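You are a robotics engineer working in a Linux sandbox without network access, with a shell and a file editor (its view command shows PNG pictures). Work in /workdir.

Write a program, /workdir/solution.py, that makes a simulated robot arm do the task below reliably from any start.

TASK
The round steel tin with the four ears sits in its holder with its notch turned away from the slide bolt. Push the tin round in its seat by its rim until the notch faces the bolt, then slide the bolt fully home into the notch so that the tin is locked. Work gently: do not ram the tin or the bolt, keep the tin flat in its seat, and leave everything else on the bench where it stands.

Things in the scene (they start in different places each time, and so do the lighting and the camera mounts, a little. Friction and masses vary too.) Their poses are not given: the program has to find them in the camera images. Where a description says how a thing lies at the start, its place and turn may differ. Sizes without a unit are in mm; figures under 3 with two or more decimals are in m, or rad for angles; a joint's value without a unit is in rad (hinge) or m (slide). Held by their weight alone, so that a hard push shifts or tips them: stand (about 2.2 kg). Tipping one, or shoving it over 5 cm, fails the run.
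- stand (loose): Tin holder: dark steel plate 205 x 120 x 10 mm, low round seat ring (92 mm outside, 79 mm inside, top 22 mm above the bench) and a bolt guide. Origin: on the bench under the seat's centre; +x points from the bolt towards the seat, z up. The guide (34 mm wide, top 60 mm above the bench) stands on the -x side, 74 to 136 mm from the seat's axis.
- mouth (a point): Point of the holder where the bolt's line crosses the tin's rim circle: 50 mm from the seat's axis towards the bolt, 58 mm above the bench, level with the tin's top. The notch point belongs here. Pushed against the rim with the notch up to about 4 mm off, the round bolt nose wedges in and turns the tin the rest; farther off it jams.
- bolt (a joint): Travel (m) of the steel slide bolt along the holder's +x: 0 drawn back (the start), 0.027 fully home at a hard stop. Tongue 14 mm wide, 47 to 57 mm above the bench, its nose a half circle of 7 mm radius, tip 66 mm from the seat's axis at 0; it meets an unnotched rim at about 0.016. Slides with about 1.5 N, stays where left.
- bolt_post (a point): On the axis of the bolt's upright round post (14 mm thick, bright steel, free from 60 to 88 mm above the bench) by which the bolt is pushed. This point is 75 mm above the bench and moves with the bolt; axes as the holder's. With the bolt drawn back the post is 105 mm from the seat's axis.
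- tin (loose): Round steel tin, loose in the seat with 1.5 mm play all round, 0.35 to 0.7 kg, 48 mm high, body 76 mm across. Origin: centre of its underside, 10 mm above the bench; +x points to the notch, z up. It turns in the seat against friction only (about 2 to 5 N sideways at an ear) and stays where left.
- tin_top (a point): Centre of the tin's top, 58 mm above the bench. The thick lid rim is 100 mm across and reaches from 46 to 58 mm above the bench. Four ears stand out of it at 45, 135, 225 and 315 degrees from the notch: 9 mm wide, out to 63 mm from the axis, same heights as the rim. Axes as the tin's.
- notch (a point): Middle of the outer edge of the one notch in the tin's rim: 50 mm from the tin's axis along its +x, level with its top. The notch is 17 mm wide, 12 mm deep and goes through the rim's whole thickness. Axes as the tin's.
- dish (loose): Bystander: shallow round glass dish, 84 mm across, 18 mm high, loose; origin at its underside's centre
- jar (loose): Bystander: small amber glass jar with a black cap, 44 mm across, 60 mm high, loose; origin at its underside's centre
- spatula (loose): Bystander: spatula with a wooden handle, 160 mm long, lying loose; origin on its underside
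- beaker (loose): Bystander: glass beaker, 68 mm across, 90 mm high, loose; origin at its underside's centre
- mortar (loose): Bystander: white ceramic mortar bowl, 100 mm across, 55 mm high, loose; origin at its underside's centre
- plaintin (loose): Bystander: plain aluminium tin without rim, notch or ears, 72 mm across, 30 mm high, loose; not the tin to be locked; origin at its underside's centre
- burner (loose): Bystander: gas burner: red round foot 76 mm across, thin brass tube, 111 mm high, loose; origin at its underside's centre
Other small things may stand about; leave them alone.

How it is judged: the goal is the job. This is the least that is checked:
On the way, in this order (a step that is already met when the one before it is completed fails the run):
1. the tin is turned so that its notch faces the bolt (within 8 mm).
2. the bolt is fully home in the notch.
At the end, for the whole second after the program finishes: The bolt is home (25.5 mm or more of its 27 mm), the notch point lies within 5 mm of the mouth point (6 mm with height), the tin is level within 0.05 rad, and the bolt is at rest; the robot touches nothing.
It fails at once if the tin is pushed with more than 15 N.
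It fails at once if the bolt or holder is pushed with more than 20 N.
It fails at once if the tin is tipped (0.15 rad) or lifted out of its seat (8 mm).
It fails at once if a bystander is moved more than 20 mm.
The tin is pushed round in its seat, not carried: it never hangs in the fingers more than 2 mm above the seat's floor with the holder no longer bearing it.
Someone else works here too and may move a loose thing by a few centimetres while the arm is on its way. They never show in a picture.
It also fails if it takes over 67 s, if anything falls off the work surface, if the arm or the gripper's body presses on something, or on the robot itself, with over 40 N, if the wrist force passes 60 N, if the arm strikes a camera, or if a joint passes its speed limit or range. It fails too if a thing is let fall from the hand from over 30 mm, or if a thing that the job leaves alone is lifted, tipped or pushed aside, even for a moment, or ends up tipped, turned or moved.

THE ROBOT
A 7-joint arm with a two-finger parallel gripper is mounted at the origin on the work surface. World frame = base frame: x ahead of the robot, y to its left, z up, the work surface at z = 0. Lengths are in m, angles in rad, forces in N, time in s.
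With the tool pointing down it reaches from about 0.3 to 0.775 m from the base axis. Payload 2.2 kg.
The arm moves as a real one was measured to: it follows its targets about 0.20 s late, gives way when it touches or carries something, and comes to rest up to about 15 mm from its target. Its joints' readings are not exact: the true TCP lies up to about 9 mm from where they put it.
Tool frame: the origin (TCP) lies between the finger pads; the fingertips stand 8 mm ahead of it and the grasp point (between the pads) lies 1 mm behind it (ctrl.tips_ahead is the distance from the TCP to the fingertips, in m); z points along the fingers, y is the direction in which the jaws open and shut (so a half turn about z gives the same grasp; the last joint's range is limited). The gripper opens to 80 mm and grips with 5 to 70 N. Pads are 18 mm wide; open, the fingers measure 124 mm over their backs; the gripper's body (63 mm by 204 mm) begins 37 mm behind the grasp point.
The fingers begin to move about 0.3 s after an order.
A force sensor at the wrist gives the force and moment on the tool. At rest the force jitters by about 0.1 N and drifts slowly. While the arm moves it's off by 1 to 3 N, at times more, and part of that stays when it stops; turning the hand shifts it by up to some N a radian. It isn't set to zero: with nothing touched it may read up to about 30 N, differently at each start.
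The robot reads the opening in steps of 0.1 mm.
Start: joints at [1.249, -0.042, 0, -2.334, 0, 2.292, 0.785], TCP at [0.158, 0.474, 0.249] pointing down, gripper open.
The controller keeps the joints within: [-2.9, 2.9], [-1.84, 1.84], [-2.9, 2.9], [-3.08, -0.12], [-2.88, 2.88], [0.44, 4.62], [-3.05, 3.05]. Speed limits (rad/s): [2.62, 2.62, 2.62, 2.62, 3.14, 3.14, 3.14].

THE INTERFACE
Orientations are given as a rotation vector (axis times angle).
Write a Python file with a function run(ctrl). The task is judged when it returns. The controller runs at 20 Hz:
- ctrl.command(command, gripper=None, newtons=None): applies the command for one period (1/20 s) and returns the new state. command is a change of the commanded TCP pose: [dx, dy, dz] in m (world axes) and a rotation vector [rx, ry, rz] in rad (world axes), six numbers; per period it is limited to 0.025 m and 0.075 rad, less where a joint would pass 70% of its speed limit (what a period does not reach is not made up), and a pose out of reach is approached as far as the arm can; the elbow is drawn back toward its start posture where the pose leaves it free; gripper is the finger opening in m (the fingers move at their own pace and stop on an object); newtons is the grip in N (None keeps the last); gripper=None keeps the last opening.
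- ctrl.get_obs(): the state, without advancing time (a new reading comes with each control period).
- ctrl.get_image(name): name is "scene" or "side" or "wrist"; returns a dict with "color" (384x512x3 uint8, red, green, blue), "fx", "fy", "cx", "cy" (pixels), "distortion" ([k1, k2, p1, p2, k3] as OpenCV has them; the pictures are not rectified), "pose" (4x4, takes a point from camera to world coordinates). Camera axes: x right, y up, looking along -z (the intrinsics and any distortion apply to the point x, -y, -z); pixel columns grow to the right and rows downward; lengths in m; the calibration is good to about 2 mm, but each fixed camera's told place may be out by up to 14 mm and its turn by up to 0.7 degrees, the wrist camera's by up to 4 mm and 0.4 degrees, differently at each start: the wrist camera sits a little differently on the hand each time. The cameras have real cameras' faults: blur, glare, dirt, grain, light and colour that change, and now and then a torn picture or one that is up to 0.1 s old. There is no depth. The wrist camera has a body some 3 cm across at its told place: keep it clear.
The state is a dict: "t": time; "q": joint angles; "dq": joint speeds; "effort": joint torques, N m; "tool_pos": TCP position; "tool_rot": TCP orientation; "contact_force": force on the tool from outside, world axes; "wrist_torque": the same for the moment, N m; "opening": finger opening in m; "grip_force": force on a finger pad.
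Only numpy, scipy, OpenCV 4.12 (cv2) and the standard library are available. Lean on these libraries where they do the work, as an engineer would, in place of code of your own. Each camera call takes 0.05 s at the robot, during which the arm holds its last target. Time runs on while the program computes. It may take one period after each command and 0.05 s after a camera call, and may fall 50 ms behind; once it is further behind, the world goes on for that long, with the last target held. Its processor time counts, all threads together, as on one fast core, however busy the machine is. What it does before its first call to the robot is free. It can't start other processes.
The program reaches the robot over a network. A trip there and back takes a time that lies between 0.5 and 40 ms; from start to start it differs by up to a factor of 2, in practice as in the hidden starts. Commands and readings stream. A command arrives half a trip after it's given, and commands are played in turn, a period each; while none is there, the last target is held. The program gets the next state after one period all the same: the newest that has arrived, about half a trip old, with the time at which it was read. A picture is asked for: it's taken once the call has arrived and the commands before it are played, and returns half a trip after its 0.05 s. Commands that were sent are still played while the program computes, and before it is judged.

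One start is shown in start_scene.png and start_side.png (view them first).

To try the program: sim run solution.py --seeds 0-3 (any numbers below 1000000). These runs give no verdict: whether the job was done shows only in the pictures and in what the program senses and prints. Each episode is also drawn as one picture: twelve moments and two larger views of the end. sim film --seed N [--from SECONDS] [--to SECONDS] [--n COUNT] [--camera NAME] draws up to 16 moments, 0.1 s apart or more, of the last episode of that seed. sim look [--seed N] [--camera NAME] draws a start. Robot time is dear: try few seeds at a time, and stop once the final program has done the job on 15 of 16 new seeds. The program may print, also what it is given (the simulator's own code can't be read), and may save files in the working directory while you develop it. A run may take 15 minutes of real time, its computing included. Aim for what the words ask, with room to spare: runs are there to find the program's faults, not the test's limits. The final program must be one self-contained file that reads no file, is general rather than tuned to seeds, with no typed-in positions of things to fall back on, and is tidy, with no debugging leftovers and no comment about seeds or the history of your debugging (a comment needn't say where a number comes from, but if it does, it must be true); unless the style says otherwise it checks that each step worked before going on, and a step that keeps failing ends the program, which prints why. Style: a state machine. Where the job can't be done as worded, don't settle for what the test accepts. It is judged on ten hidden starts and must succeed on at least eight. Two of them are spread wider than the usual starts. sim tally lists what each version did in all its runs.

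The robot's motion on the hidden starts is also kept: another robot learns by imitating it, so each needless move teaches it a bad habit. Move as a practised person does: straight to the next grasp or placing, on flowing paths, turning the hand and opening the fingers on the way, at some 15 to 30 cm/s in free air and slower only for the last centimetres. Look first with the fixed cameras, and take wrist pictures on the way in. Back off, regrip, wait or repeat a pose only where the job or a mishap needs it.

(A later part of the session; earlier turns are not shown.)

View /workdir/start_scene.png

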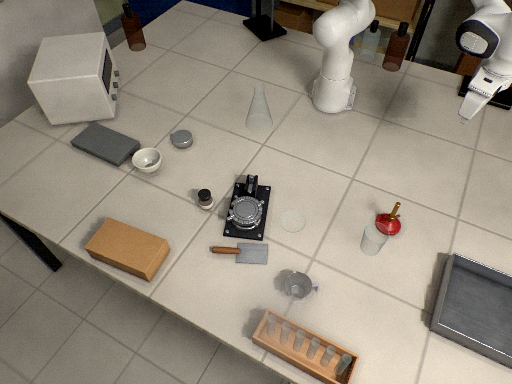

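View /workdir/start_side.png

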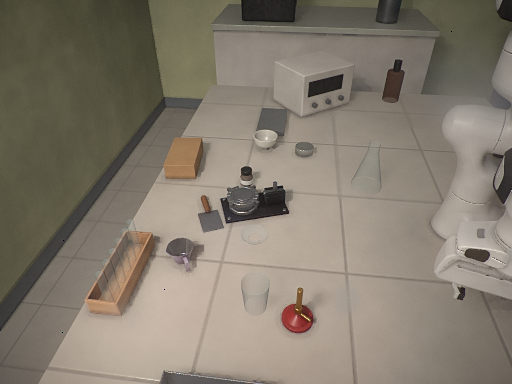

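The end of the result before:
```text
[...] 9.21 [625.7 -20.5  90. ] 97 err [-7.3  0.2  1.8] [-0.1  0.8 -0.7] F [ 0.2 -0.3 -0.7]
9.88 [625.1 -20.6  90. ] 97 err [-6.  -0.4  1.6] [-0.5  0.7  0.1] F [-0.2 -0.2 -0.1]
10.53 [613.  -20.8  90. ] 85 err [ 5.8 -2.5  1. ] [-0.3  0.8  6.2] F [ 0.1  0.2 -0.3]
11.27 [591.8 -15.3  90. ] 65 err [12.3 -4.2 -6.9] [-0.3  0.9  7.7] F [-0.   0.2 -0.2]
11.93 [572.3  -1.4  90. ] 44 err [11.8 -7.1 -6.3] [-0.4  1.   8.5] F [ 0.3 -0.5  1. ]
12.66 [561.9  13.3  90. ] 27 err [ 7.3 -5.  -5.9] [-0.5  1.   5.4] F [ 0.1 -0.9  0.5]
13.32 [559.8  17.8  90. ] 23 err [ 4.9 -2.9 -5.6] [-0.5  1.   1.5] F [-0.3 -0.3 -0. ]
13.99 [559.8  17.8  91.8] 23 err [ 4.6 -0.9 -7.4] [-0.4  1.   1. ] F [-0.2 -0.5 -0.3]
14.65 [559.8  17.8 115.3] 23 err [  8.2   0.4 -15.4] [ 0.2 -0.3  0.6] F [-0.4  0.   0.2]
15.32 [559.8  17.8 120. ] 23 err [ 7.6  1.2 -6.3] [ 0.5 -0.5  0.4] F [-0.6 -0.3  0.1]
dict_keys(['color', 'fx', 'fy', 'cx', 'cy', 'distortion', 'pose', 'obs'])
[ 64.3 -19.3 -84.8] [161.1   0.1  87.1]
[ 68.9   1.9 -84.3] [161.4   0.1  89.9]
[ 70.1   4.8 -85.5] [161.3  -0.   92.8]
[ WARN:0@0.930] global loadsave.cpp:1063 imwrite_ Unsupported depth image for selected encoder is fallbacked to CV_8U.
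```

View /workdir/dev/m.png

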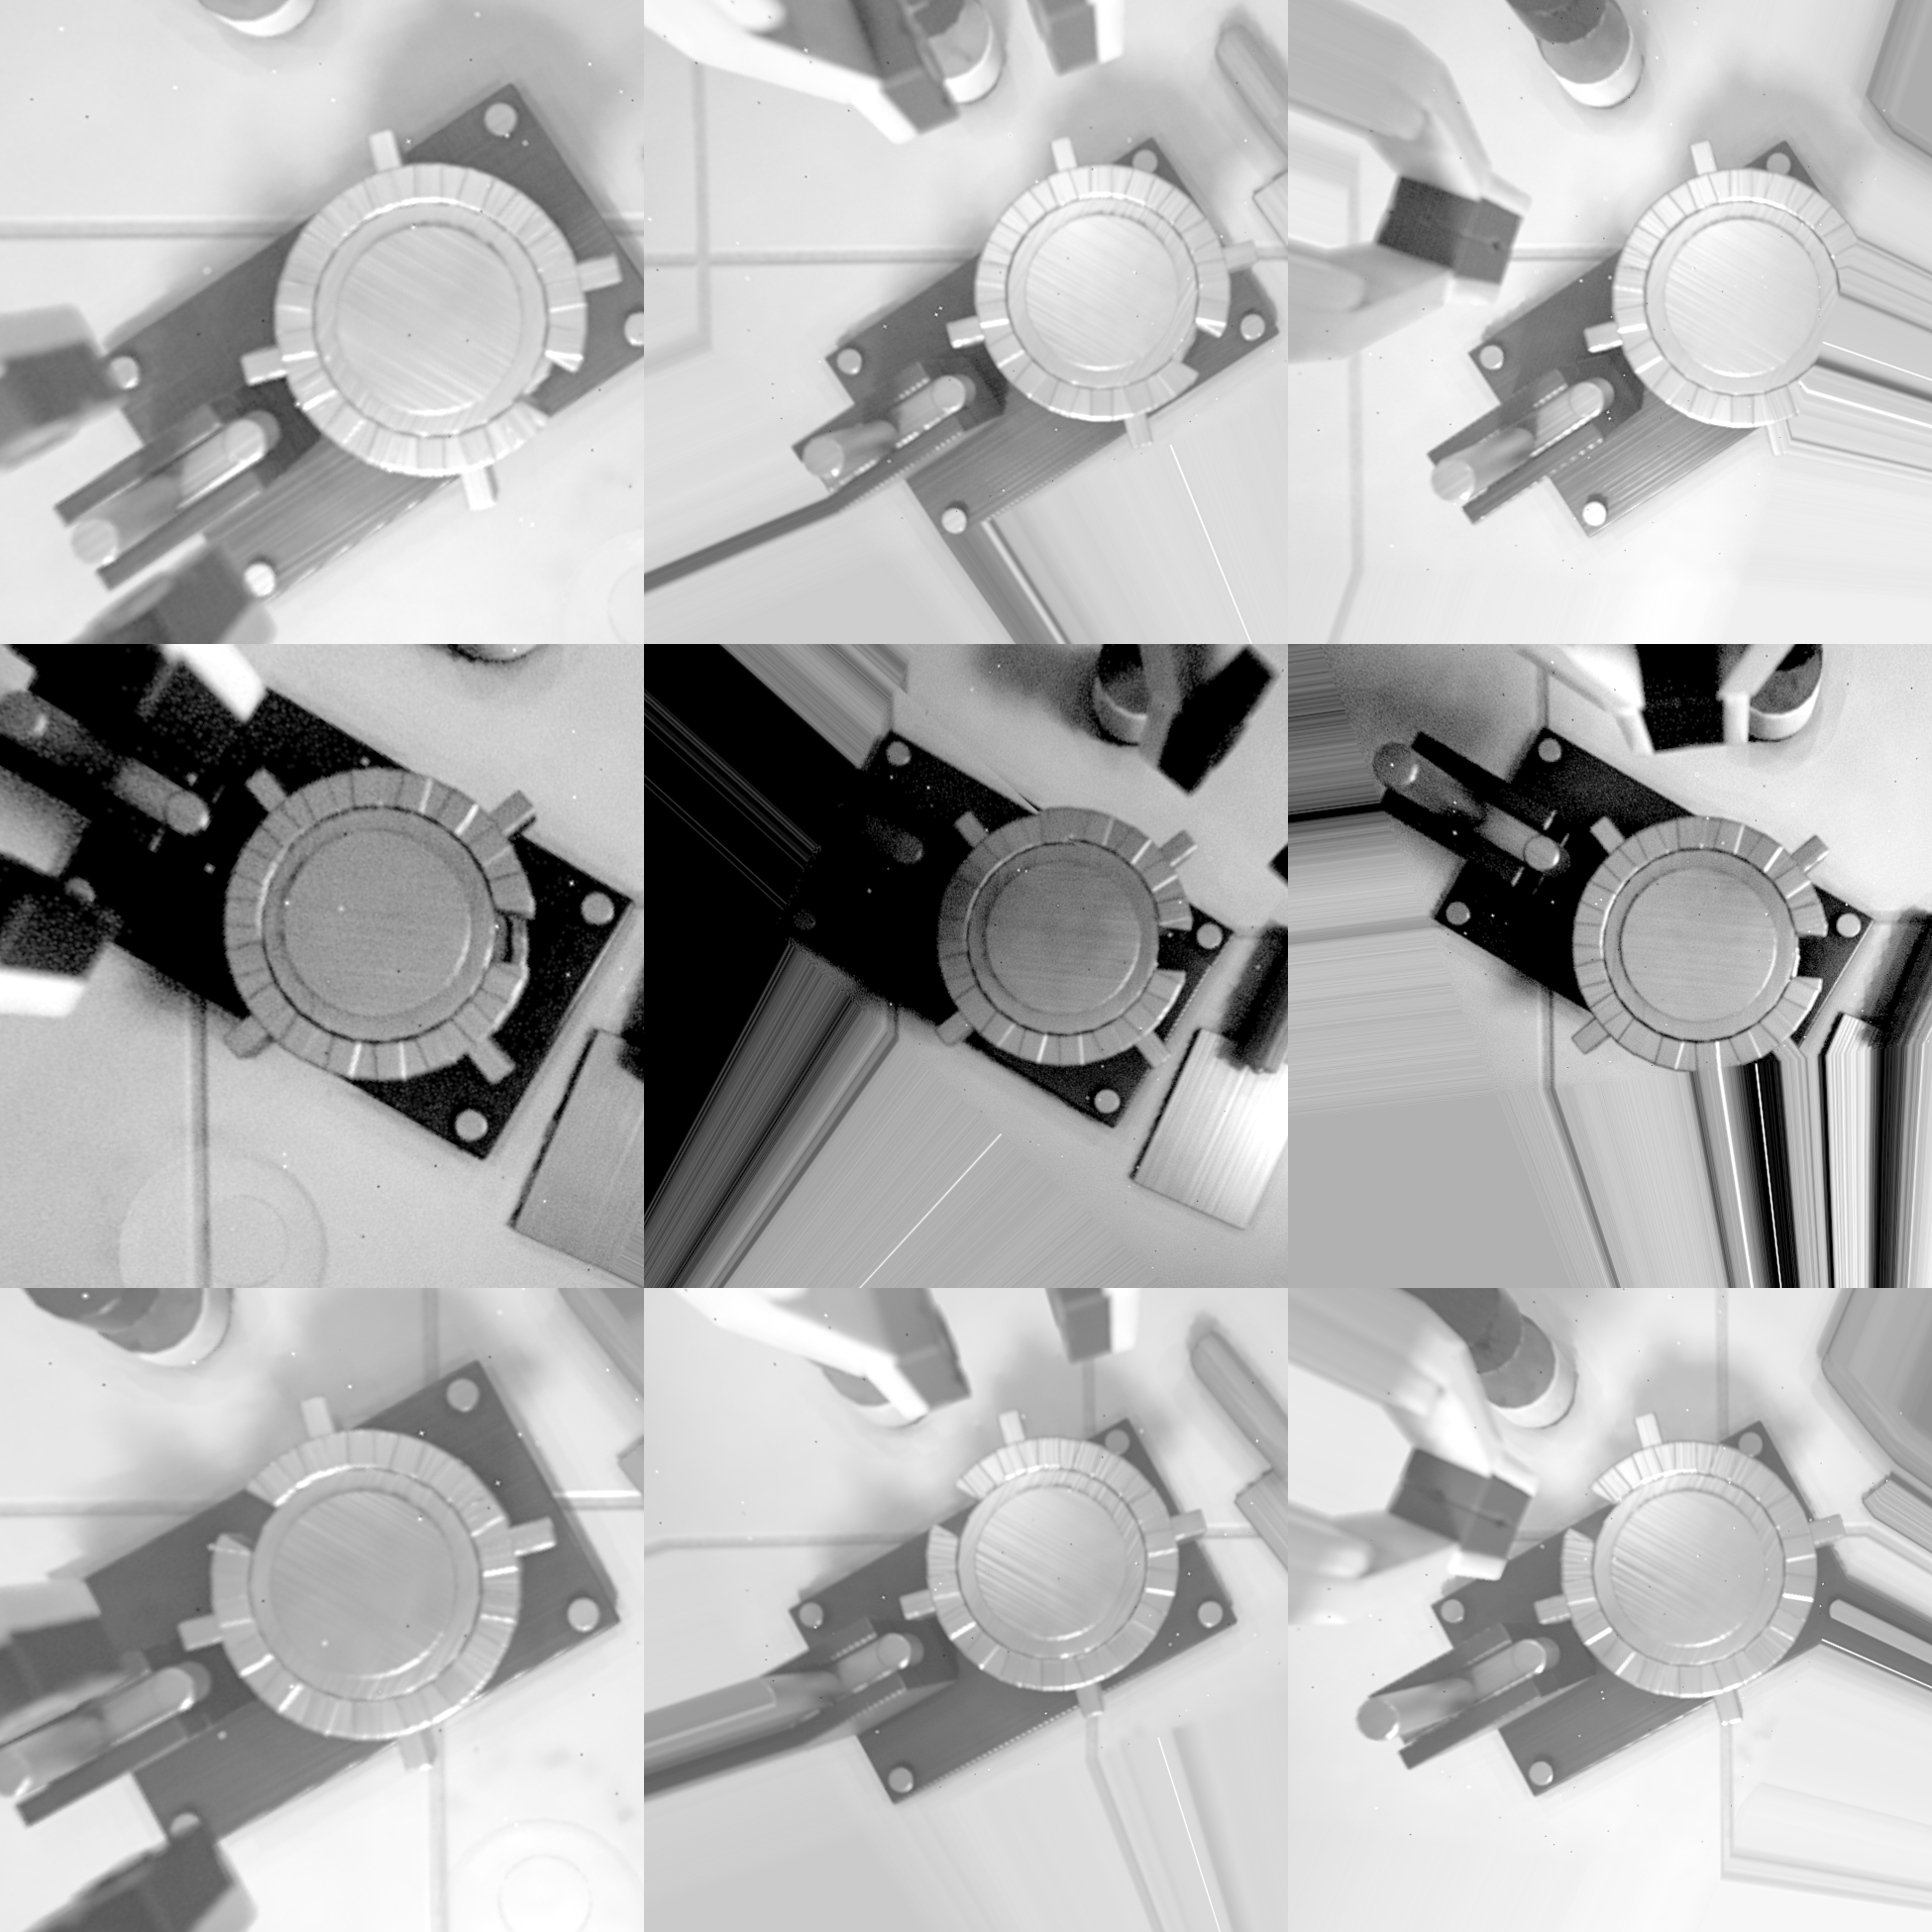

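```bash
cd /workdir; mkdir -p data/wl; for s in $(seq 0 23); do f=$(sim look --seed $s --camera wrist | sed 's/picture: //'); mv $f data/wl/$s.png; done
cat > dev/t3.py <<'E'
import sys;sys.path.insert(0,'dev')
from coarse import *
import pickle,glob
ims=[cv2.resize(cv2.imread(f'data/wl/{i}.png'),None,fx=.6,fy=.6,interpolation=cv2.INTER_AREA) for i in range(24)]
cv2.imwrite('dev/m.png',np.vstack([np.hstack(ims[i*6:i*6+6]) for i in range(4)]))
rows=[]
for f,g in zip(sorted(glob.glob('data/s_*')),sorted(glob.glob('data/p_*'))):
    d=pickle.load(open(f,'rb'));p=pickle.load(open(g,'rb'))
    o=d['obs'];T=np.eye(4);T[:3,:3]=Rotation.from_rotvec(o['tool_rot']).as_matrix();T[:3,3]=o['tool_pos']
    M=np.linalg.inv(T)@d['wrist'][0]['pose'];print(M.round(5))
    r=[]
    for s,op,x0,x1 in[(d['wrist'][0],o['opening'],70,170),(d['wrist'][0],o['opening'],350,450),(p['shots'][3],p['shots'][3]['obs']['opening'],165,360)]:
        s=dict(s);s['pose']=M;v=View(s);print(op)
        im=s['color'][260:380,x0:x1,::-1].astype(float);im=np.uint8(np.sqrt(im/im.max())*255)
        im=cv2.resize(im,None,fx=5,fy=5,interpolation=cv2.INTER_CUBIC)
        for sg in(-1,1):
            P=np.array([[.009,sg*(op/2+.014),.008],[.009,sg*op/2,.008],[-.009,sg*op/2,.008],[-.009,sg*op/2,-.009],[.009,sg*op/2,-.009],[.009,sg*op/2,.008]])
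            cv2.polylines(im,[np.int32((v.project(P)-[x0,260]+.5)*5)],False,(0,0,255))
        r.append(im)
    rows.append(np.hstack(r))
cv2.imwrite('dev/m2.png',np.vstack(rows))
E
python dev/t3.py
cat > dev/kin.py <<'E'
import numpy as np
DH=[(0,.333,0),(0,0,-np.pi/2),(0,.316,np.pi/2),(.0825,0,np.pi/2),(-.0825,.384,-np.pi/2),(0,0,np.pi/2),(.088,0,np.pi/2)]
def fk(q,L=.107+.1034):
    T=np.eye(4);Z=[];P=[]
    for (a,d,al),t in zip(DH,q):
        c,s,ca,sa=np.cos(t),np.sin(t),np.cos(al),np.sin(al)
        T=T@np.array([[c,-s,0,a],[s*ca,c*ca,-sa,-d*sa],[s*sa,c*sa,ca,d*ca],[0,0,0,1]]);Z.append(T[:3,2]);P.append(T[:3,3])
    c=np.sqrt(.5);T=T@np.array([[c,c,0,0],[-c,c,0,0],[0,0,1,L],[0,0,0,1]])
    Z=np.array(Z);return T,np.vstack([np.cross(Z,T[:3,3]-np.array(P)).T,Z.T])
E
cat > dev/t4.py <<'E'
import sys;sys.path.insert(0,'dev')
from coarse import *
from kin import *
import pickle,glob
np.set_printoptions(precision=1,suppress=True,linewidth=200)
def down(yaw): return Rotation.from_euler('z',yaw)*Rotation.from_euler('x',np.pi)
for k,f in enumerate(sorted(glob.glob('data/p_*'))[:2]):
    L=pickle.load(open(f,'rb'))['log']
    for x,o in L[::5]:
        T,J=fk(o['q'])
        e=np.r_[x[:3]-o['tool_pos'],(down(x[3])*Rotation.from_rotvec(o['tool_rot']).inv()).as_rotvec()]
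        print('%.2f'%o['t'],(T[:3,3]-o['tool_pos'])*1e3,'qerr',np.linalg.pinv(J)@e*1e3,'dq',np.round(o['dq']*1e3),'%.3f'%o['q'][2])
E
python dev/t4.py
```

View /workdir/dev/m.png

View /workdir/dev/m2.png

```text
[[ 7.5000e-04  9.4732e-01  3.2030e-01  6.9000e-02]
 [ 1.0000e+00 -8.8000e-04  2.7000e-04  1.9100e-03]
 [ 5.4000e-04  3.2030e-01 -9.4732e-01 -8.4020e-02]
 [ 0.0000e+00  0.0000e+00  0.0000e+00  1.0000e+00]]
0.08046
0.08046
0.02403
[[ 7.5000e-04  9.4731e-01  3.2030e-01  6.9000e-02]
 [ 1.0000e+00 -8.8000e-04  2.7000e-04  1.9100e-03]
 [ 5.4000e-04  3.2030e-01 -9.4732e-01 -8.4030e-02]
 [ 0.0000e+00  0.0000e+00  0.0000e+00  1.0000e+00]]
0.08046
0.08046
0.02403
[[ 7.4000e-04  9.4731e-01  3.2031e-01  6.9000e-02]
 [ 1.0000e+00 -8.8000e-04  2.7000e-04  1.9100e-03]
 [ 5.4000e-04  3.2031e-01 -9.4731e-01 -8.4030e-02]
 [ 0.0000e+00  0.0000e+00  0.0000e+00  1.0000e+00]]
0.08046
0.08046
0.02403
0.39 [-0.  -0.   0.8] qerr [-0.5 -0.4 -0.4 -0.4 -0.  -0.7  0.6] dq [ 0. -0. -0. -1.  1.  0.  2.] 0.000
0.64 [0.  0.  0.8] qerr [-13.9 -24.5 -13.  -33.2  -0.9   8.9  22. ] dq [-25.   2. -35. -21.   1.   1.   1.] -0.002
0.96 [0.  0.  0.8] qerr [-24.1 -65.2 -21.2 -75.8  -5.3  28.8  51.7] dq [-104.  -74.  -80. -121.    3.   -0.   98.] -0.025
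1.21 [0.  0.  0.8] qerr [ -45.4  -90.4  -37.1 -109.1  -17.6   46.4   71. ] dq [-233. -198. -167. -278.   -1.   64.  191.] -0.055
1.52 [0.  0.  0.8] qerr [-61.7 -80.8 -40.5 -97.1 -37.6  45.6  83.4] dq [-273. -172. -158. -244.  -64.   75.  262.] -0.105
1.84 [0.  0.  0.8] qerr [-60.6 -51.6 -32.6 -60.3 -37.8  38.7  77.2] dq [-368. -102. -183. -156.  -46.   60.   43.] -0.174
2.09 [0.  0.  0.8] qerr [-88.5 -22.3 -57.1 -35.6 -41.4  40.2  76.5] dq [-469.   -1. -236.  -61.  -73.   86.  208.] -0.220
2.40 [ 0.  -0.   0.8] qerr [-68.8  46.8 -47.3  24.3 -22.8  36.6  72. ] dq [-357.   53. -169.   -2.   -2.  107.  202.] -0.290
2.71 [ 0.  -0.   0.8] qerr [-36.9  89.3 -38.7  72.4  21.7  19.1  42.5] dq [-410.  313. -184.  281.    0.   37.  107.] -0.351
2.96 [0.  0.  0.8] qerr [-37.7 116.9 -44.6 102.9  62.7  13.   32.6] dq [-308.  351.  -85.  340.  193.    2.  143.] -0.379
3.27 [-0.   0.   0.8] qerr [-23.7  93.1 -18.1  91.7  62.3  -6.8  30.1] dq [-224.  309.    3.  286.  156.   -0.   96.] -0.395
3.52 [-0.   0.   0.8] qerr [-23.2  78.2 -10.   87.   57.2 -23.9  21.8] dq [-228.  283.   -1.  299.  126.   -2.  101.] -0.395
3.84 [-0.   0.   0.8] qerr [ -6.4  29.1   4.2  41.8  34.9 -25.9  13.2] dq [-142.  108.   99.  124.   13.  -22.   85.] -0.380
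4.09 [-0.   0.   0.8] qerr [ -3.6  13.    3.9  25.2  24.1 -22.2   7.7] dq [-121.   14.  128.   20.    1.   -5.   30.] -0.350
4.34 [-0.   0.   0.8] qerr [ -2.2  10.6   1.5  22.8  14.7 -21.4   9.6] dq [-113.    2.  114.    4.    1.   -1.   12.] -0.319
4.66 [-0.   0.   0.8] qerr [ -5.7  11.    3.4  21.1   5.8 -18.2 -28. ] dq [-88.  -0.  88.   1.   0.   1.   1.] -0.289
4.97 [-0.  -0.   0.8] qerr [ -16.9   17.     7.4   20.3   -3.6   -8.5 -110.1] dq [-157.   14.  130.    1.    1.   -1. -454.] -0.251
5.22 [ 0.  -0.   0.8] qerr [ -28.4   25.1   15.7   20.2  -10.8    5.8 -207.5] dq [-187.   34.  149.    1.    1.    3. -819.] -0.221
5.53 [ 0.  -0.   0.8] qerr [ -29.5   27.9   18.6   18.3  -18.5   21.2 -226.3] dq [-170.   49.  124.    8.  -44.   35. -853.] -0.174
5.78 [ 0.  -0.   0.8] qerr [ -40.2   33.2   24.9   19.1  -20.5   25.1 -282.2] dq [ -239.    73.   185.     1.   -53.    79. -1251.] -0.134
6.09 [ 0.  -0.   0.8] qerr [ -40.4   32.3   26.9   20.   -23.7   23.4 -270.5] dq [ -202.    64.   164.     9.   -63.    72. -1166.] -0.085
6.41 [ 0.  -0.   0.8] qerr [ -31.7   29.4   21.4   21.   -25.7   18.7 -205.2] dq [-168.   73.  106.   16.  -44.   50. -783.] -0.033
6.66 [ 0.  -0.   0.8] qerr [ -37.    31.7   24.3   21.3  -27.4   20.2 -221.7] dq [ -182.    69.   137.    11.   -71.    58. -1043.] -0.002
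6.97 [ 0.  -0.   0.8] qerr [ -23.7   25.4   16.    19.9  -25.1   16.1 -145.8] dq [ -99.   49.   77.   17.  -50.   34. -663.] 0.031
7.28 [ 0.  -0.   0.8] qerr [ -8.4  18.9   3.7  17.6 -18.5  12.6 -59.1] dq [ -50.   33.   27.   10.  -14.   17. -352.] 0.050
7.53 [ 0.  -0.   0.8] qerr [ -0.9  14.7  -2.   15.4 -15.   11.2 -19.5] dq [  1.   5.   1.   3.  -0.  -0. -62.] 0.052
7.78 [ 0.  -0.   0.8] qerr [  0.2  14.5  -3.   14.8 -14.3  11.3 -13.2] dq [  2.  -1.   2.   1.  -2.   3. -12.] 0.052
8.09 [ 0.  -0.   0.8] qerr [  0.5  16.5  -3.3  14.7 -14.3  13.4 -11.5] dq [-1. -1. -1. -2.  2.  0. -3.] 0.052
8.34 [ 0.  -0.   0.8] qerr [  1.2  31.8  -4.3  14.5 -15.8  28.1 -10.1] dq [ 2. 38. -1.  2.  0. 48. -3.] 0.052
8.65 [ 0.  -0.   0.8] qerr [  2.4  36.4  -5.9  15.6 -18.   31.9  -8.2] dq [ 3. 88. -1. -1. -1. 84. -1.] 0.052
8.97 [ 0.  -0.   0.8] qerr [  4.3  28.1  -6.8  18.  -19.4  21.6  -6.1] dq [ 1. 94. -8. -0. -1. 85. -7.] 0.050
9.22 [ 0.  -0.   0.8] qerr [  5.   17.7  -6.6  17.  -18.8  13.2  -5.3] dq [  7.  35. -11.   9.  -1.  27.  -1.] 0.049
9.47 [ 0.  -0.   0.8] qerr [  4.1  14.3  -5.8  15.  -17.1  11.6  -6.1] dq [ 14.  -1. -12.   4.  -2.   1.  -5.] 0.046
9.72 [ 0.  -0.   0.8] qerr [  3.3  14.3  -5.1  14.4 -15.5  11.6  -6.8] dq [ 11.   1. -10.   1.   2.  -2.  -1.] 0.043
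10.03 [ 0.  -0.   0.8] qerr [ 6.6 10.8 -8.5  8.4 -9.9 14.4 14.6] dq [ 15.   2. -19.  -2.   1.   1.   0.] 0.040
10.35 [ 0.  -0.   0.8] qerr [ 14.6   1.2 -12.9  -8.1   3.7  21.6  58.8] dq [ 29.   2. -34.  -1.   2.  -0. 103.] 0.028
10.60 [ 0.  -0.   0.8] qerr [ 19.2 -13.1 -16.8 -31.9  16.9  31.5  94.5] dq [ 67.   0. -67. -25.  -1.  17. 356.] 0.015
10.91 [0.  0.  0.8] qerr [ 19.9 -30.3 -16.3 -47.5  26.3  31.6 106.5] dq [ 72.   0. -67. -56.  54.  51. 394.] -0.006
11.22 [0.  0.  0.8] qerr [ 19.7 -43.1 -13.9 -55.3  25.7  28.3  98.1] dq [ 104.  -50.  -83. -108.   42.   51.  493.] -0.032
11.47 [0.  0.  0.8] qerr [ 29.3 -46.9 -20.  -62.8  30.7  31.5 134.5] dq [ 106.  -71.  -84. -118.   55.   48.  574.] -0.049
11.78 [0.  0.  0.8] qerr [ 26.3 -42.2 -16.7 -54.9  28.9  28.7 121. ] dq [ 88. -57. -54. -97.  46.  35. 464.] -0.072
12.03 [0.  0.  0.8] qerr [ 31.5 -42.3 -17.7 -55.   29.5  28.7 134.7] dq [ 114.  -56.  -62. -108.   35.   42.  622.] -0.088
12.35 [0.  0.  0.8] qerr [ 26.6 -37.5 -14.  -47.   26.9  26.  115.6] dq [ 77. -43. -40. -68.  24.  25. 512.] -0.102
12.67 [0.  0.  0.8] qerr [ 16.9 -33.1  -7.7 -39.1  23.   23.5  78.7] dq [ 58. -28. -14. -48.   9.  18. 310.] -0.112
12.92 [0.  0.  0.8] qerr [ 15.4 -31.4  -6.  -36.7  21.3  23.   70.6] dq [ 35. -21.  -3. -35.   0.  10. 340.] -0.114
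13.22 [0.  0.  0.8] qerr [  5.4 -28.5  -0.1 -31.8  16.1  21.7  30.9] dq [  5. -11.   1. -14.  -3.   7. 136.] -0.114
13.47 [0.  0.  0.8] qerr [  2.1 -27.2   2.8 -30.1  13.7  21.3  14.6] dq [ 1.  1. -1. -5.  0.  1. 29.] -0.114
13.72 [0.  0.  0.8] qerr [  1.3 -27.    3.3 -29.8  13.1  21.1  11. ] dq [-3.  0.  5.  1.  1.  1. 15.] -0.114
14.03 [0.  0.  0.8] qerr [ -0.1 -31.7   1.2 -30.1  10.6  16.8   8.6] dq [-7. -2. 14. -1. -0.  1. 10.] -0.111
14.28 [0.  0.  0.8] qerr [  2.9 -49.1  -3.2 -32.1   2.5  -3.   12.4] dq [-30. -47.  24.  -7.   2.   3.  11.] -0.105
14.60 [-0.   0.   0.8] qerr [  6.4 -54.8  -7.5 -28.4  -7.6 -28.3  17.7] dq [-20. -78.  19. -19.  -1. -29.   9.] -0.099
14.92 [-0.  -0.   0.8] qerr [  7.8 -43.4  -9.4 -25.8 -15.5 -23.2  21.1] dq [-16. -84.  15. -12.  -1. -59.   4.] -0.093
15.17 [-0.  -0.   0.8] qerr [  8.  -31.7  -9.5 -22.8 -18.3 -15.4  22.2] dq [-28. -26.  26.  -6.  -0. -16.   7.] -0.088
15.42 [-0.  -0.   0.8] qerr [  8.5 -29.7 -10.1 -21.2 -20.5 -14.6  23.2] dq [-29.  -1.  26.   0.  -8.   3.   6.] -0.082
0.33 [-0.  -0.   0.8] qerr [-0.5 -0.2 -0.5 -0.2 -0.  -0.7 -0.4] dq [ 1. -2.  0. -1. -1.  2.  1.] 0.000
0.57 [-0.  -0.   0.8] qerr [-15.8 -17.7 -16.4 -25.6  -1.1   7.5 -14.2] dq [-18.  -1. -36. -14.   1.  -2.  -0.] -0.002
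0.89 [0.  0.  0.8] qerr [-28.1 -49.3 -29.3 -59.3  -6.1  24.6 -35.9] dq [-110.  -19.  -92.  -66.   -2.   -0.  -74.] -0.028
1.14 [0.  0.  0.8] qerr [-48.6 -65.2 -50.3 -82.2 -17.8  41.5 -52.9] dq [-235. -110. -203. -175.    0.   51. -200.] -0.065
1.46 [0.  0.  0.8] qerr [-56.7 -45.6 -57.7 -61.7 -29.9  40.7 -55.5] dq [-239.  -67. -205. -129.  -51.   70. -174.] -0.128
1.77 [0.  0.  0.8] qerr [-48.1  -8.2 -50.2 -20.1 -23.3  33.1 -52. ] dq [-341.   -2. -224.  -24.    0.   40. -321.] -0.212
2.02 [ 0.  -0.   0.8] qerr [-67.   52.5 -75.6  34.1 -10.   28.3 -84.6] dq [-378.   69. -260.    7.    1.  113. -329.] -0.266
2.34 [0.  0.  0.8] qerr [-48.9 108.3 -56.2  98.   49.1  11.1 -90.8] dq [-293.  253. -128.  243.    2.   14. -212.] -0.336
2.66 [-0.   0.   0.8] qerr [-46.7 119.  -24.7 118.   74.2 -14.9 -82.7] dq [-455.  469.  -62.  489.  226.    2. -365.] -0.371
2.91 [-0.   0.   0.8] qerr [-69.  138.9 -13.3 161.5  88.8 -50.9 -86.1] dq [-353.  429.    2.  496.  195.  -79. -194.] -0.375
3.23 [-0.   0.   0.8] qerr [-54.9 107.2  10.1 139.8  66.  -56.6 -48.1] dq [-289.  344.   62.  426.   93. -123.  -82.] -0.368
3.48 [-0.   0.   0.8] qerr [-52.5  91.2  12.9 128.9  54.3 -55.8 -40.2] dq [-309.  317.  117.  457.   39. -146.  -14.] -0.343
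3.79 [-0.   0.   0.8] qerr [-22.6  35.   15.1  59.1  30.8 -34.9 -22. ] dq [-148.  131.  107.  191.    4.  -55.    1.] -0.310
4.04 [-0.   0.   0.8] qerr [-11.7  15.9   8.8  33.1  16.  -27.4 -12.5] dq [-97.  14. 110.  35.   2.  -5.   3.] -0.282
4.29 [-0.   0.   0.8] qerr [ -5.7  13.1   2.1  28.4   3.1 -26.   -4.5] dq [-93.   2. 100.  12.   1.  -0.   1.] -0.256
4.61 [-0.  -0.   0.8] qerr [ -6.5  14.9   3.5  30.  -12.3 -24.3 -35.1] dq [-69.  -0.  79.   9. -33.  -2.   1.] -0.229
4.92 [-0.  -0.   0.8] qerr [ -20.2   26.1   14.6   40.1  -16.3  -20.9 -101.9] dq [-151.   23.  160.   33.  -73.    1. -409.] -0.186
5.17 [-0.  -0.   0.8] qerr [ -36.9   40.1   32.3   53.8  -25.3  -17.7 -198.9] dq [-177.   61.  190.   67. -110.    2. -716.] -0.150
5.49 [-0.  -0.   0.8] qerr [ -37.5   43.8   35.2   58.1  -31.7  -15.3 -216.1] dq [-154.   93.  147.   94. -104.   -1. -734.] -0.089
5.74 [-0.  -0.   0.8] qerr [ -47.8   54.9   45.6   68.8  -39.3  -14.4 -273.2] dq [ -215.   132.   220.   131.  -151.     0. -1145.] -0.040
6.06 [ 0.  -0.   0.8] qerr [ -43.    54.8   44.1   70.2  -43.3  -16.7 -262.5] dq [ -163.   128.   178.   132.  -144.    -1. -1082.] 0.018
6.38 [-0.  -0.   0.8] qerr [ -30.2   49.6   31.9   66.7  -39.   -21.4 -201.1] dq [-119.  139.  115.  130.  -76.   -2. -732.] 0.074
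6.62 [-0.  -0.   0.8] qerr [ -32.1   53.2   35.3   71.9  -42.2  -26.6 -218.9] dq [-107.  132.  124.  135. -112.   -2. -999.] 0.104
6.94 [-0.  -0.   0.8] qerr [ -18.2   41.    21.7   61.9  -32.5  -31.  -147.1] dq [ -44.   95.   49.  102.  -56.  -11. -644.] 0.131
7.26 [-0.  -0.   0.8] qerr [ -4.   27.    5.   46.6 -18.4 -27.4 -59.8] dq [  -1.   56.   -1.   68.    0.  -11. -353.] 0.139
7.51 [-0.  -0.   0.8] qerr [  2.   18.7  -2.3  37.1 -12.1 -25.3 -21.4] dq [ -3.  12.  -2.  19.   1.  -4. -72.] 0.139
7.76 [-0.  -0.   0.8] qerr [  3.3  17.8  -3.7  35.3 -10.6 -24.8 -13.2] dq [ -2.  -2. -10.   0.  -2.  -2. -19.] 0.138
8.07 [-0.  -0.   0.8] qerr [  3.4  19.   -0.6  34.8  -5.8 -22.8 -10.6] dq [ 26.  -0. -31.  -1.  -2.  -0.  -5.] 0.130
8.32 [-0.   0.   0.8] qerr [  0.6  31.1   1.5  34.5  -1.7  -8.3 -11.8] dq [ 38.  22. -47.  -1.  -0.   0.  -5.] 0.120
8.64 [0.  0.  0.8] qerr [ -2.8  36.6   4.6  34.    3.1  11.7 -12.9] dq [ 28.  58. -36.  16.  10.  -0.  -6.] 0.107
8.95 [0.  0.  0.8] qerr [ -3.5  31.5   5.6  32.4   3.9  15.8 -12.7] dq [ 30.  75. -40.  12.  26.  58. -17.] 0.094
9.20 [0.  0.  0.8] qerr [ -4.2  21.5   6.3  29.4   4.4   9.6 -12.9] dq [ 22.  32. -31.  13.  27.  17. -13.] 0.087
9.45 [0.  0.  0.8] qerr [ -4.3  18.4   6.4  26.8   4.4   8.7 -12.7] dq [ 24.   1. -26.   6.  26.  -0. -17.] 0.079
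9.70 [0.  0.  0.8] qerr [ -4.5  18.1   6.3  25.6   4.4   9.  -12.7] dq [ 22.   1. -23.   2.  26.  -1. -11.] 0.072
10.02 [0.  0.  0.8] qerr [-2.9 15.6  1.8 21.7  8.6 11.   7. ] dq [ 17.   1. -30.   1.  38.  -2.   1.] 0.065
10.33 [0.  0.  0.8] qerr [ 5.4  8.5 -8.8 10.1 14.6 15.8 52.9] dq [  8.   1. -43.   1.  43.   5.  51.] 0.049
10.58 [0.  0.  0.8] qerr [  9.8  -2.9 -17.8 -10.   22.2  23.8  92.1] dq [ 40.   2. -79.   1.  77.   9. 294.] 0.035
10.90 [0.  0.  0.8] qerr [ 11.4 -19.2 -20.7 -39.   25.4  34.  105.8] dq [ 29.  -3. -74. -18.  75.  27. 344.] 0.011
11.22 [0.  0.  0.8] qerr [ 11.8 -39.2 -18.4 -61.2  23.6  34.2  94.9] dq [ 40.  -3. -93. -74.  73.  64. 433.] -0.019
11.47 [0.  0.  0.8] qerr [ 17.9 -54.6 -26.5 -84.2  31.9  40.6 130.3] dq [  46.  -65.  -94. -126.   85.   61.  505.] -0.037
11.78 [0.  0.  0.8] qerr [ 18.6 -52.8 -23.2 -82.4  29.9  39.9 117. ] dq [  32.  -72.  -56. -132.   65.   52.  400.] -0.064
12.03 [0.  0.  0.8] qerr [ 22.6 -56.  -25.8 -88.5  32.   42.1 127.9] dq [  48.  -86.  -76. -171.   65.   81.  541.] -0.082
12.35 [0.  0.  0.8] qerr [ 21.2 -50.9 -21.6 -79.2  28.6  38.5 110. ] dq [  37.  -75.  -48. -142.   42.   62.  452.] -0.099
12.67 [0.  0.  0.8] qerr [ 15.6 -43.6 -13.6 -65.   22.4  32.6  76.3] dq [  21.  -64.  -20. -113.    9.   43.  269.] -0.112
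12.92 [0.  0.  0.8] qerr [ 14.5 -40.7 -11.9 -60.4  20.7  31.1  68.7] dq [  6. -55.  -3. -98.   2.  44. 308.] -0.115
13.23 [0.  0.  0.8] qerr [  7.3 -32.1  -4.  -44.7  12.8  25.3  32.2] dq [ -0. -27.  -4. -43.   2.  17. 127.] -0.115
13.48 [0.  0.  0.8] qerr [  4.1 -28.1  -0.4 -37.9   9.3  22.7  16. ] dq [  2.  -8.   1. -16.  -1.   7.  29.] -0.115
13.73 [0.  0.  0.8] qerr [  2.9 -27.1   0.2 -36.3   8.1  21.8  11.5] dq [-0. -2. 11. -3. -0.  3. 19.] -0.114
14.05 [0.  0.  0.8] qerr [  2.8 -30.4  -2.5 -36.3   4.2  18.3   9.5] dq [-20.  -2.  23.   1.   1.   1.   7.] -0.108
14.30 [ 0.  -0.   0.8] qerr [  6.6 -43.1  -6.4 -38.5  -2.3   4.5  12.2] dq [-30. -39.  34.  -4.   2.  -1.   8.] -0.101
14.62 [-0.  -0.   0.8] qerr [ 10.  -45.7 -10.4 -35.8  -9.7 -13.7  15.2] dq [-22. -64.  25. -17.  -8.   2.  11.] -0.093
14.93 [-0.  -0.   0.8] qerr [  9.7 -37.3 -10.7 -31.  -11.3 -19.   15.7] dq [-15. -63.  23. -13. -18. -38.  12.] -0.085
15.18 [-0.  -0.   0.8] qerr [  9.3 -28.6 -10.1 -27.9 -11.  -13.8  15.6] dq [-25. -23.  26.  -9. -23. -11.  15.] -0.079
15.43 [-0.  -0.   0.8] qerr [  9.1 -27.3 -10.  -26.5 -10.9 -13.1  15.7] dq [-23.  -1.  24.  -4. -24.   0.  15.] -0.073
```

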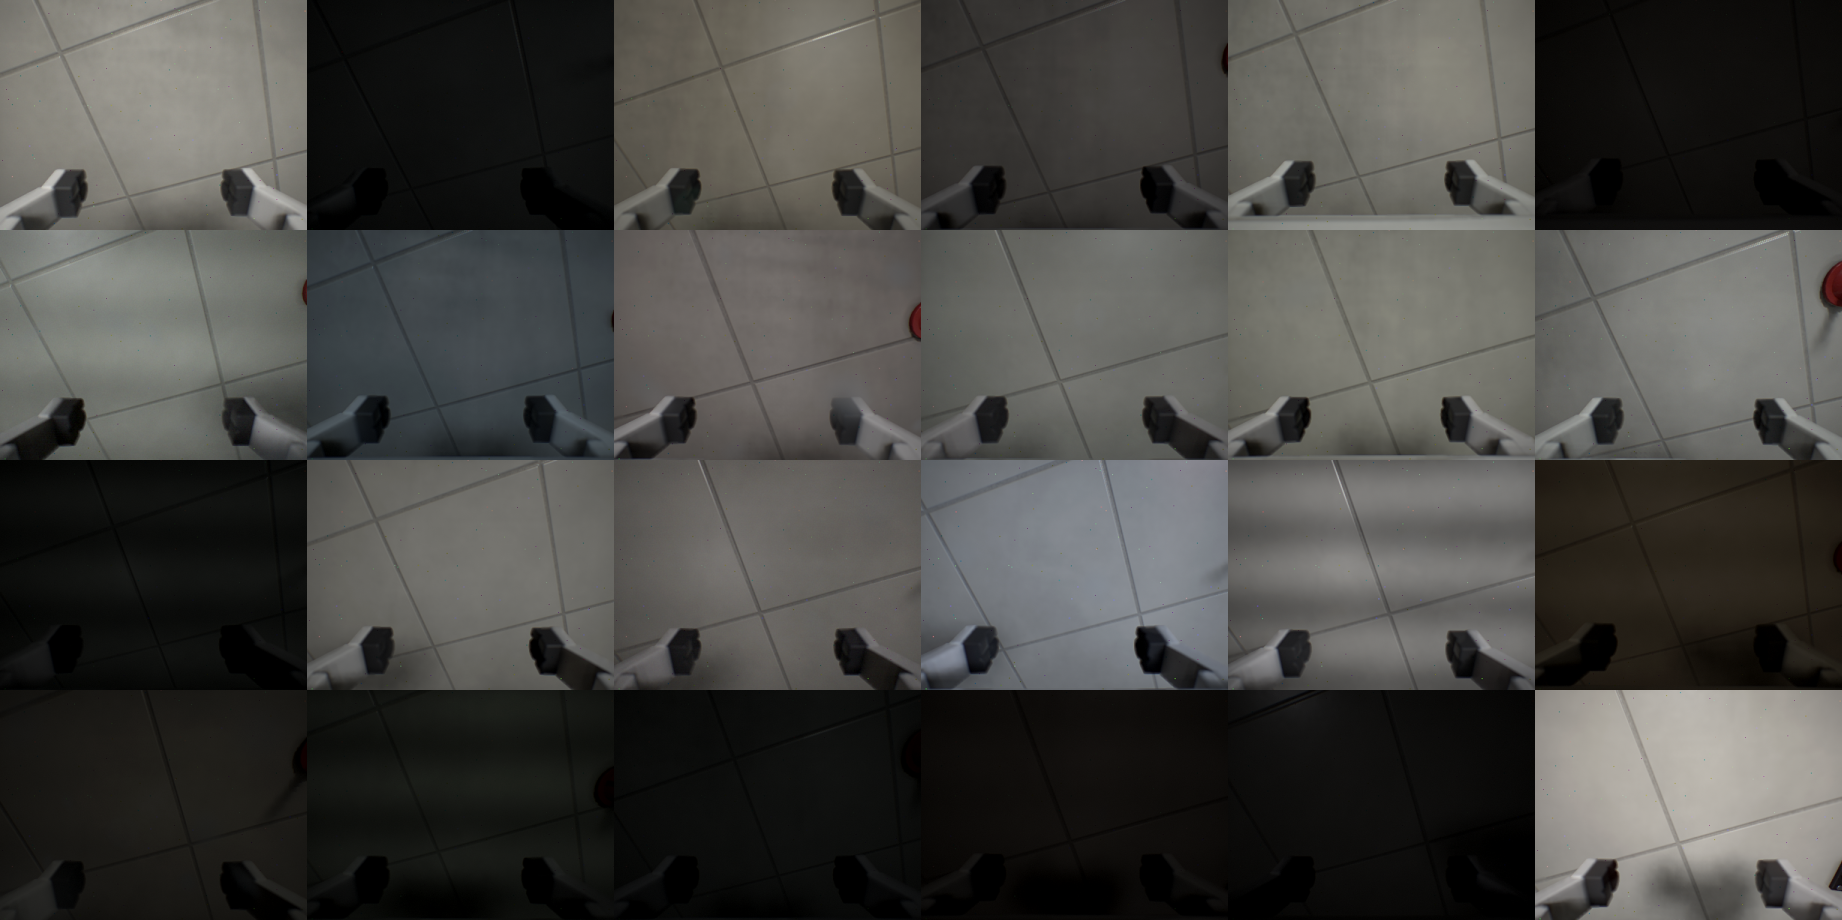

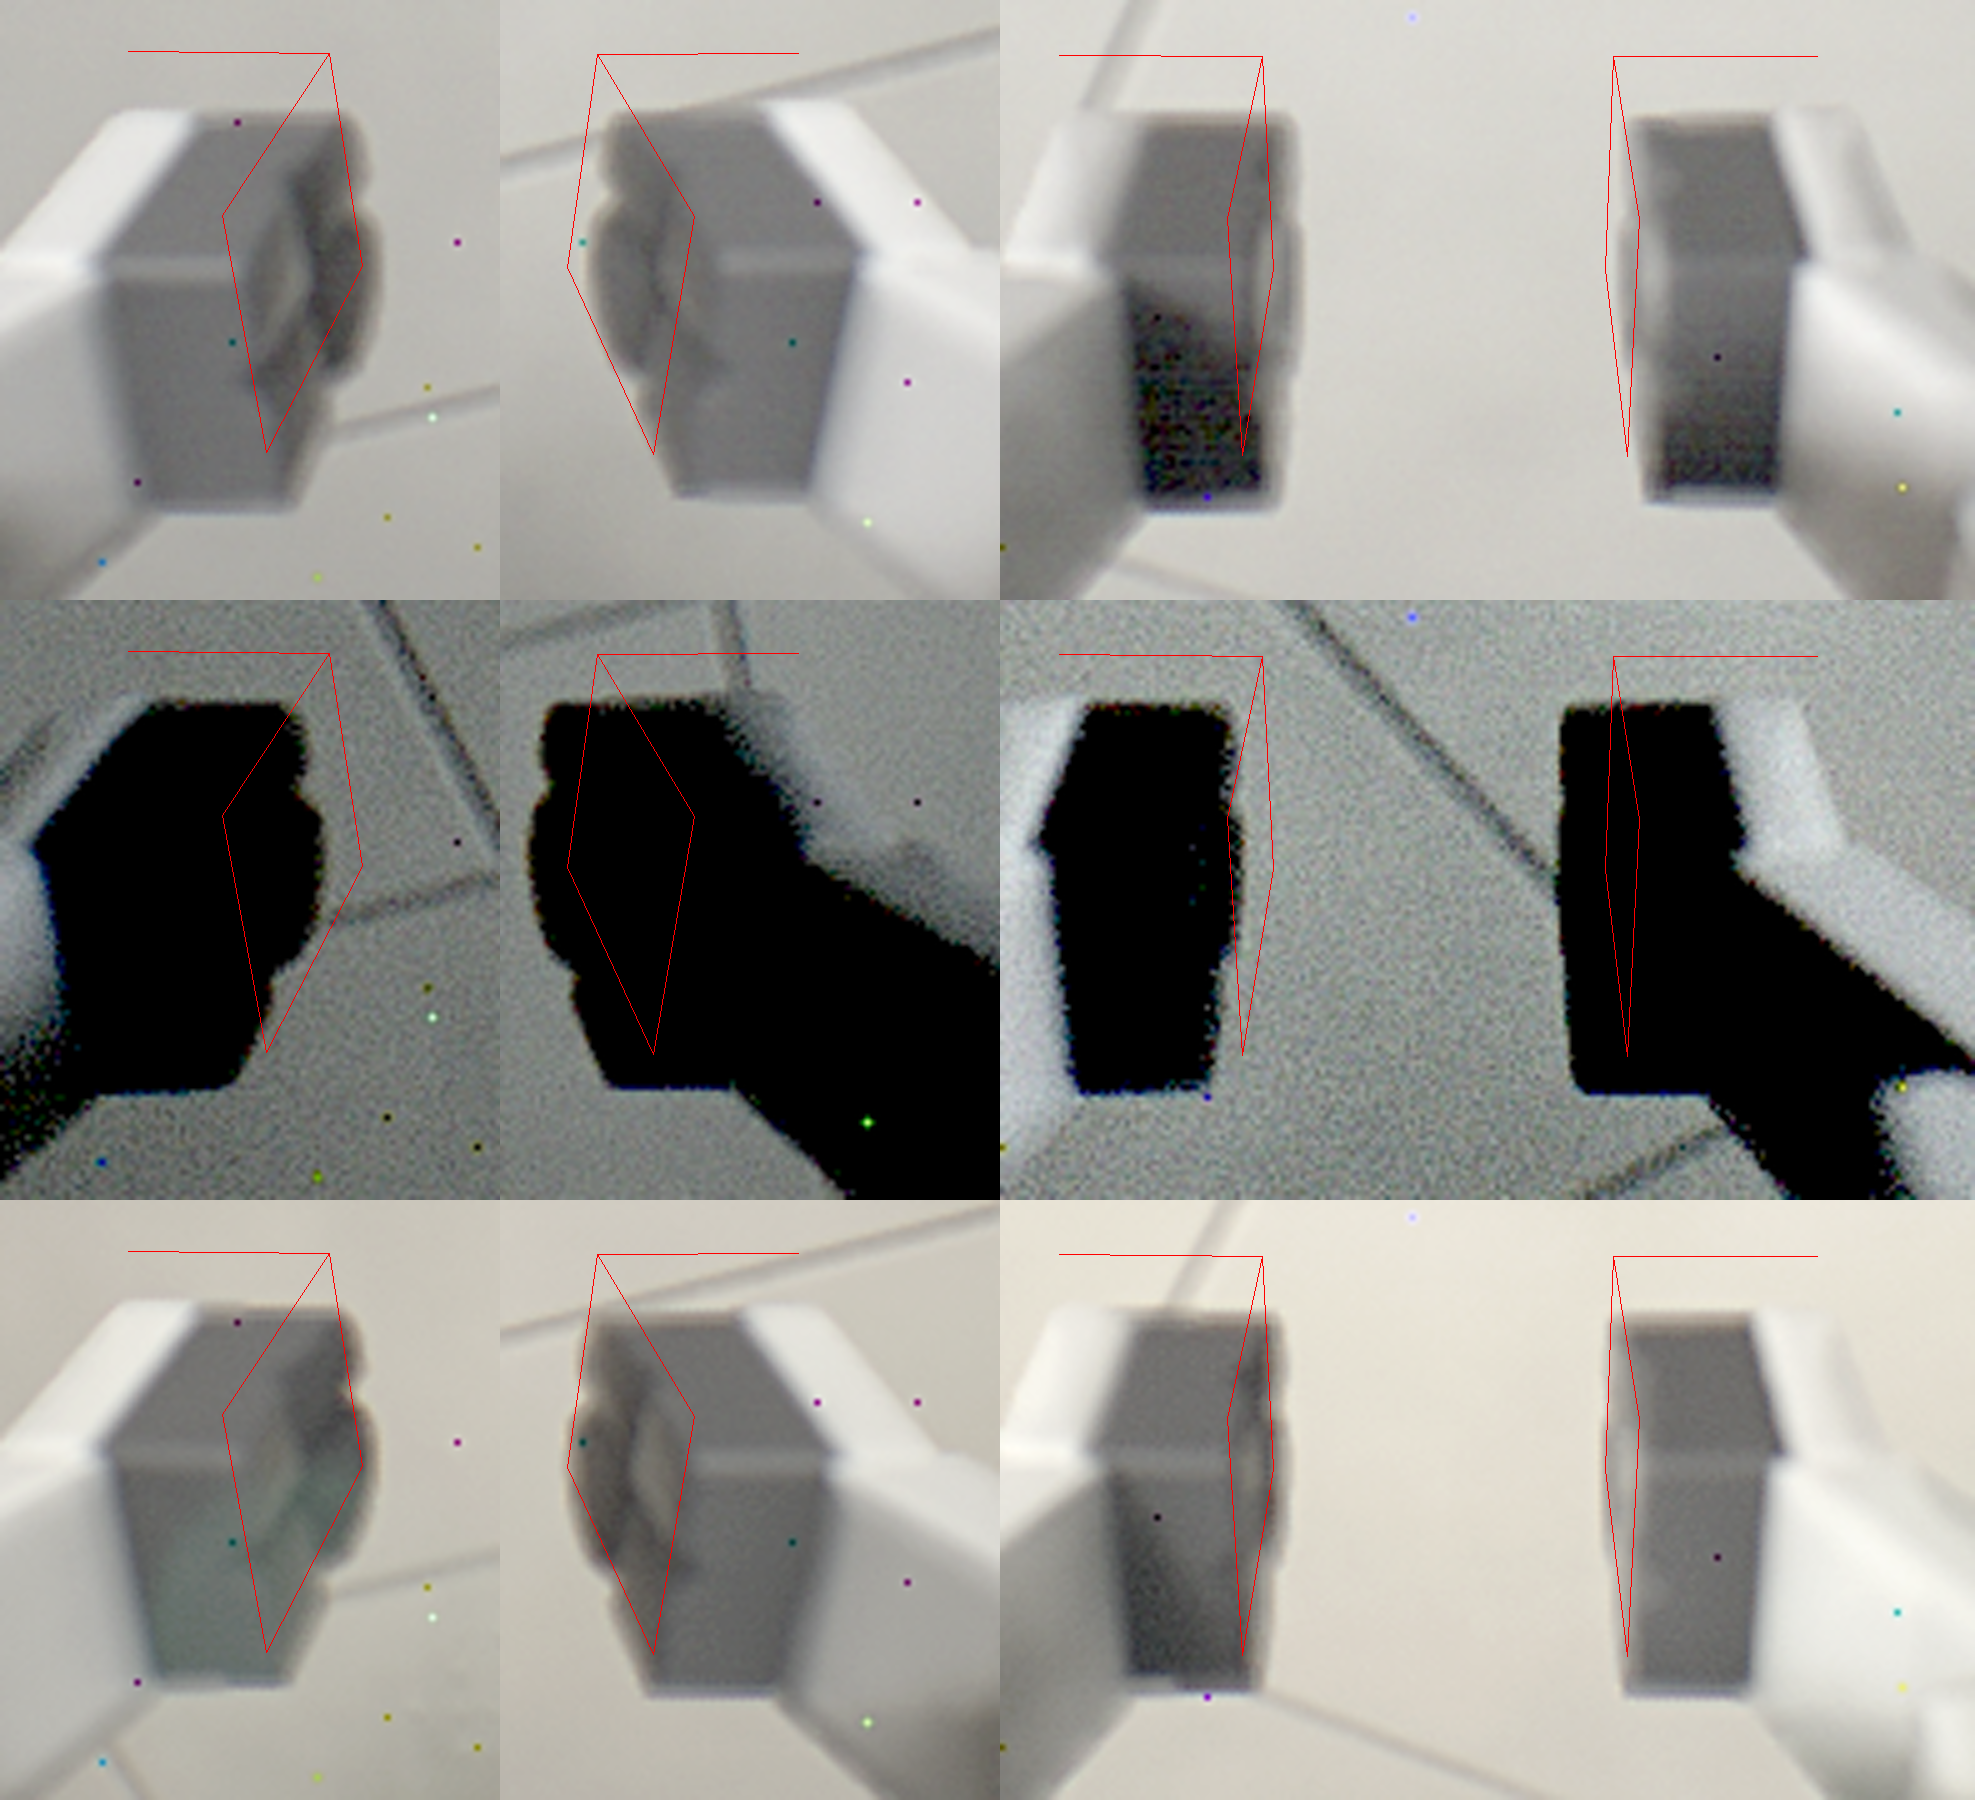

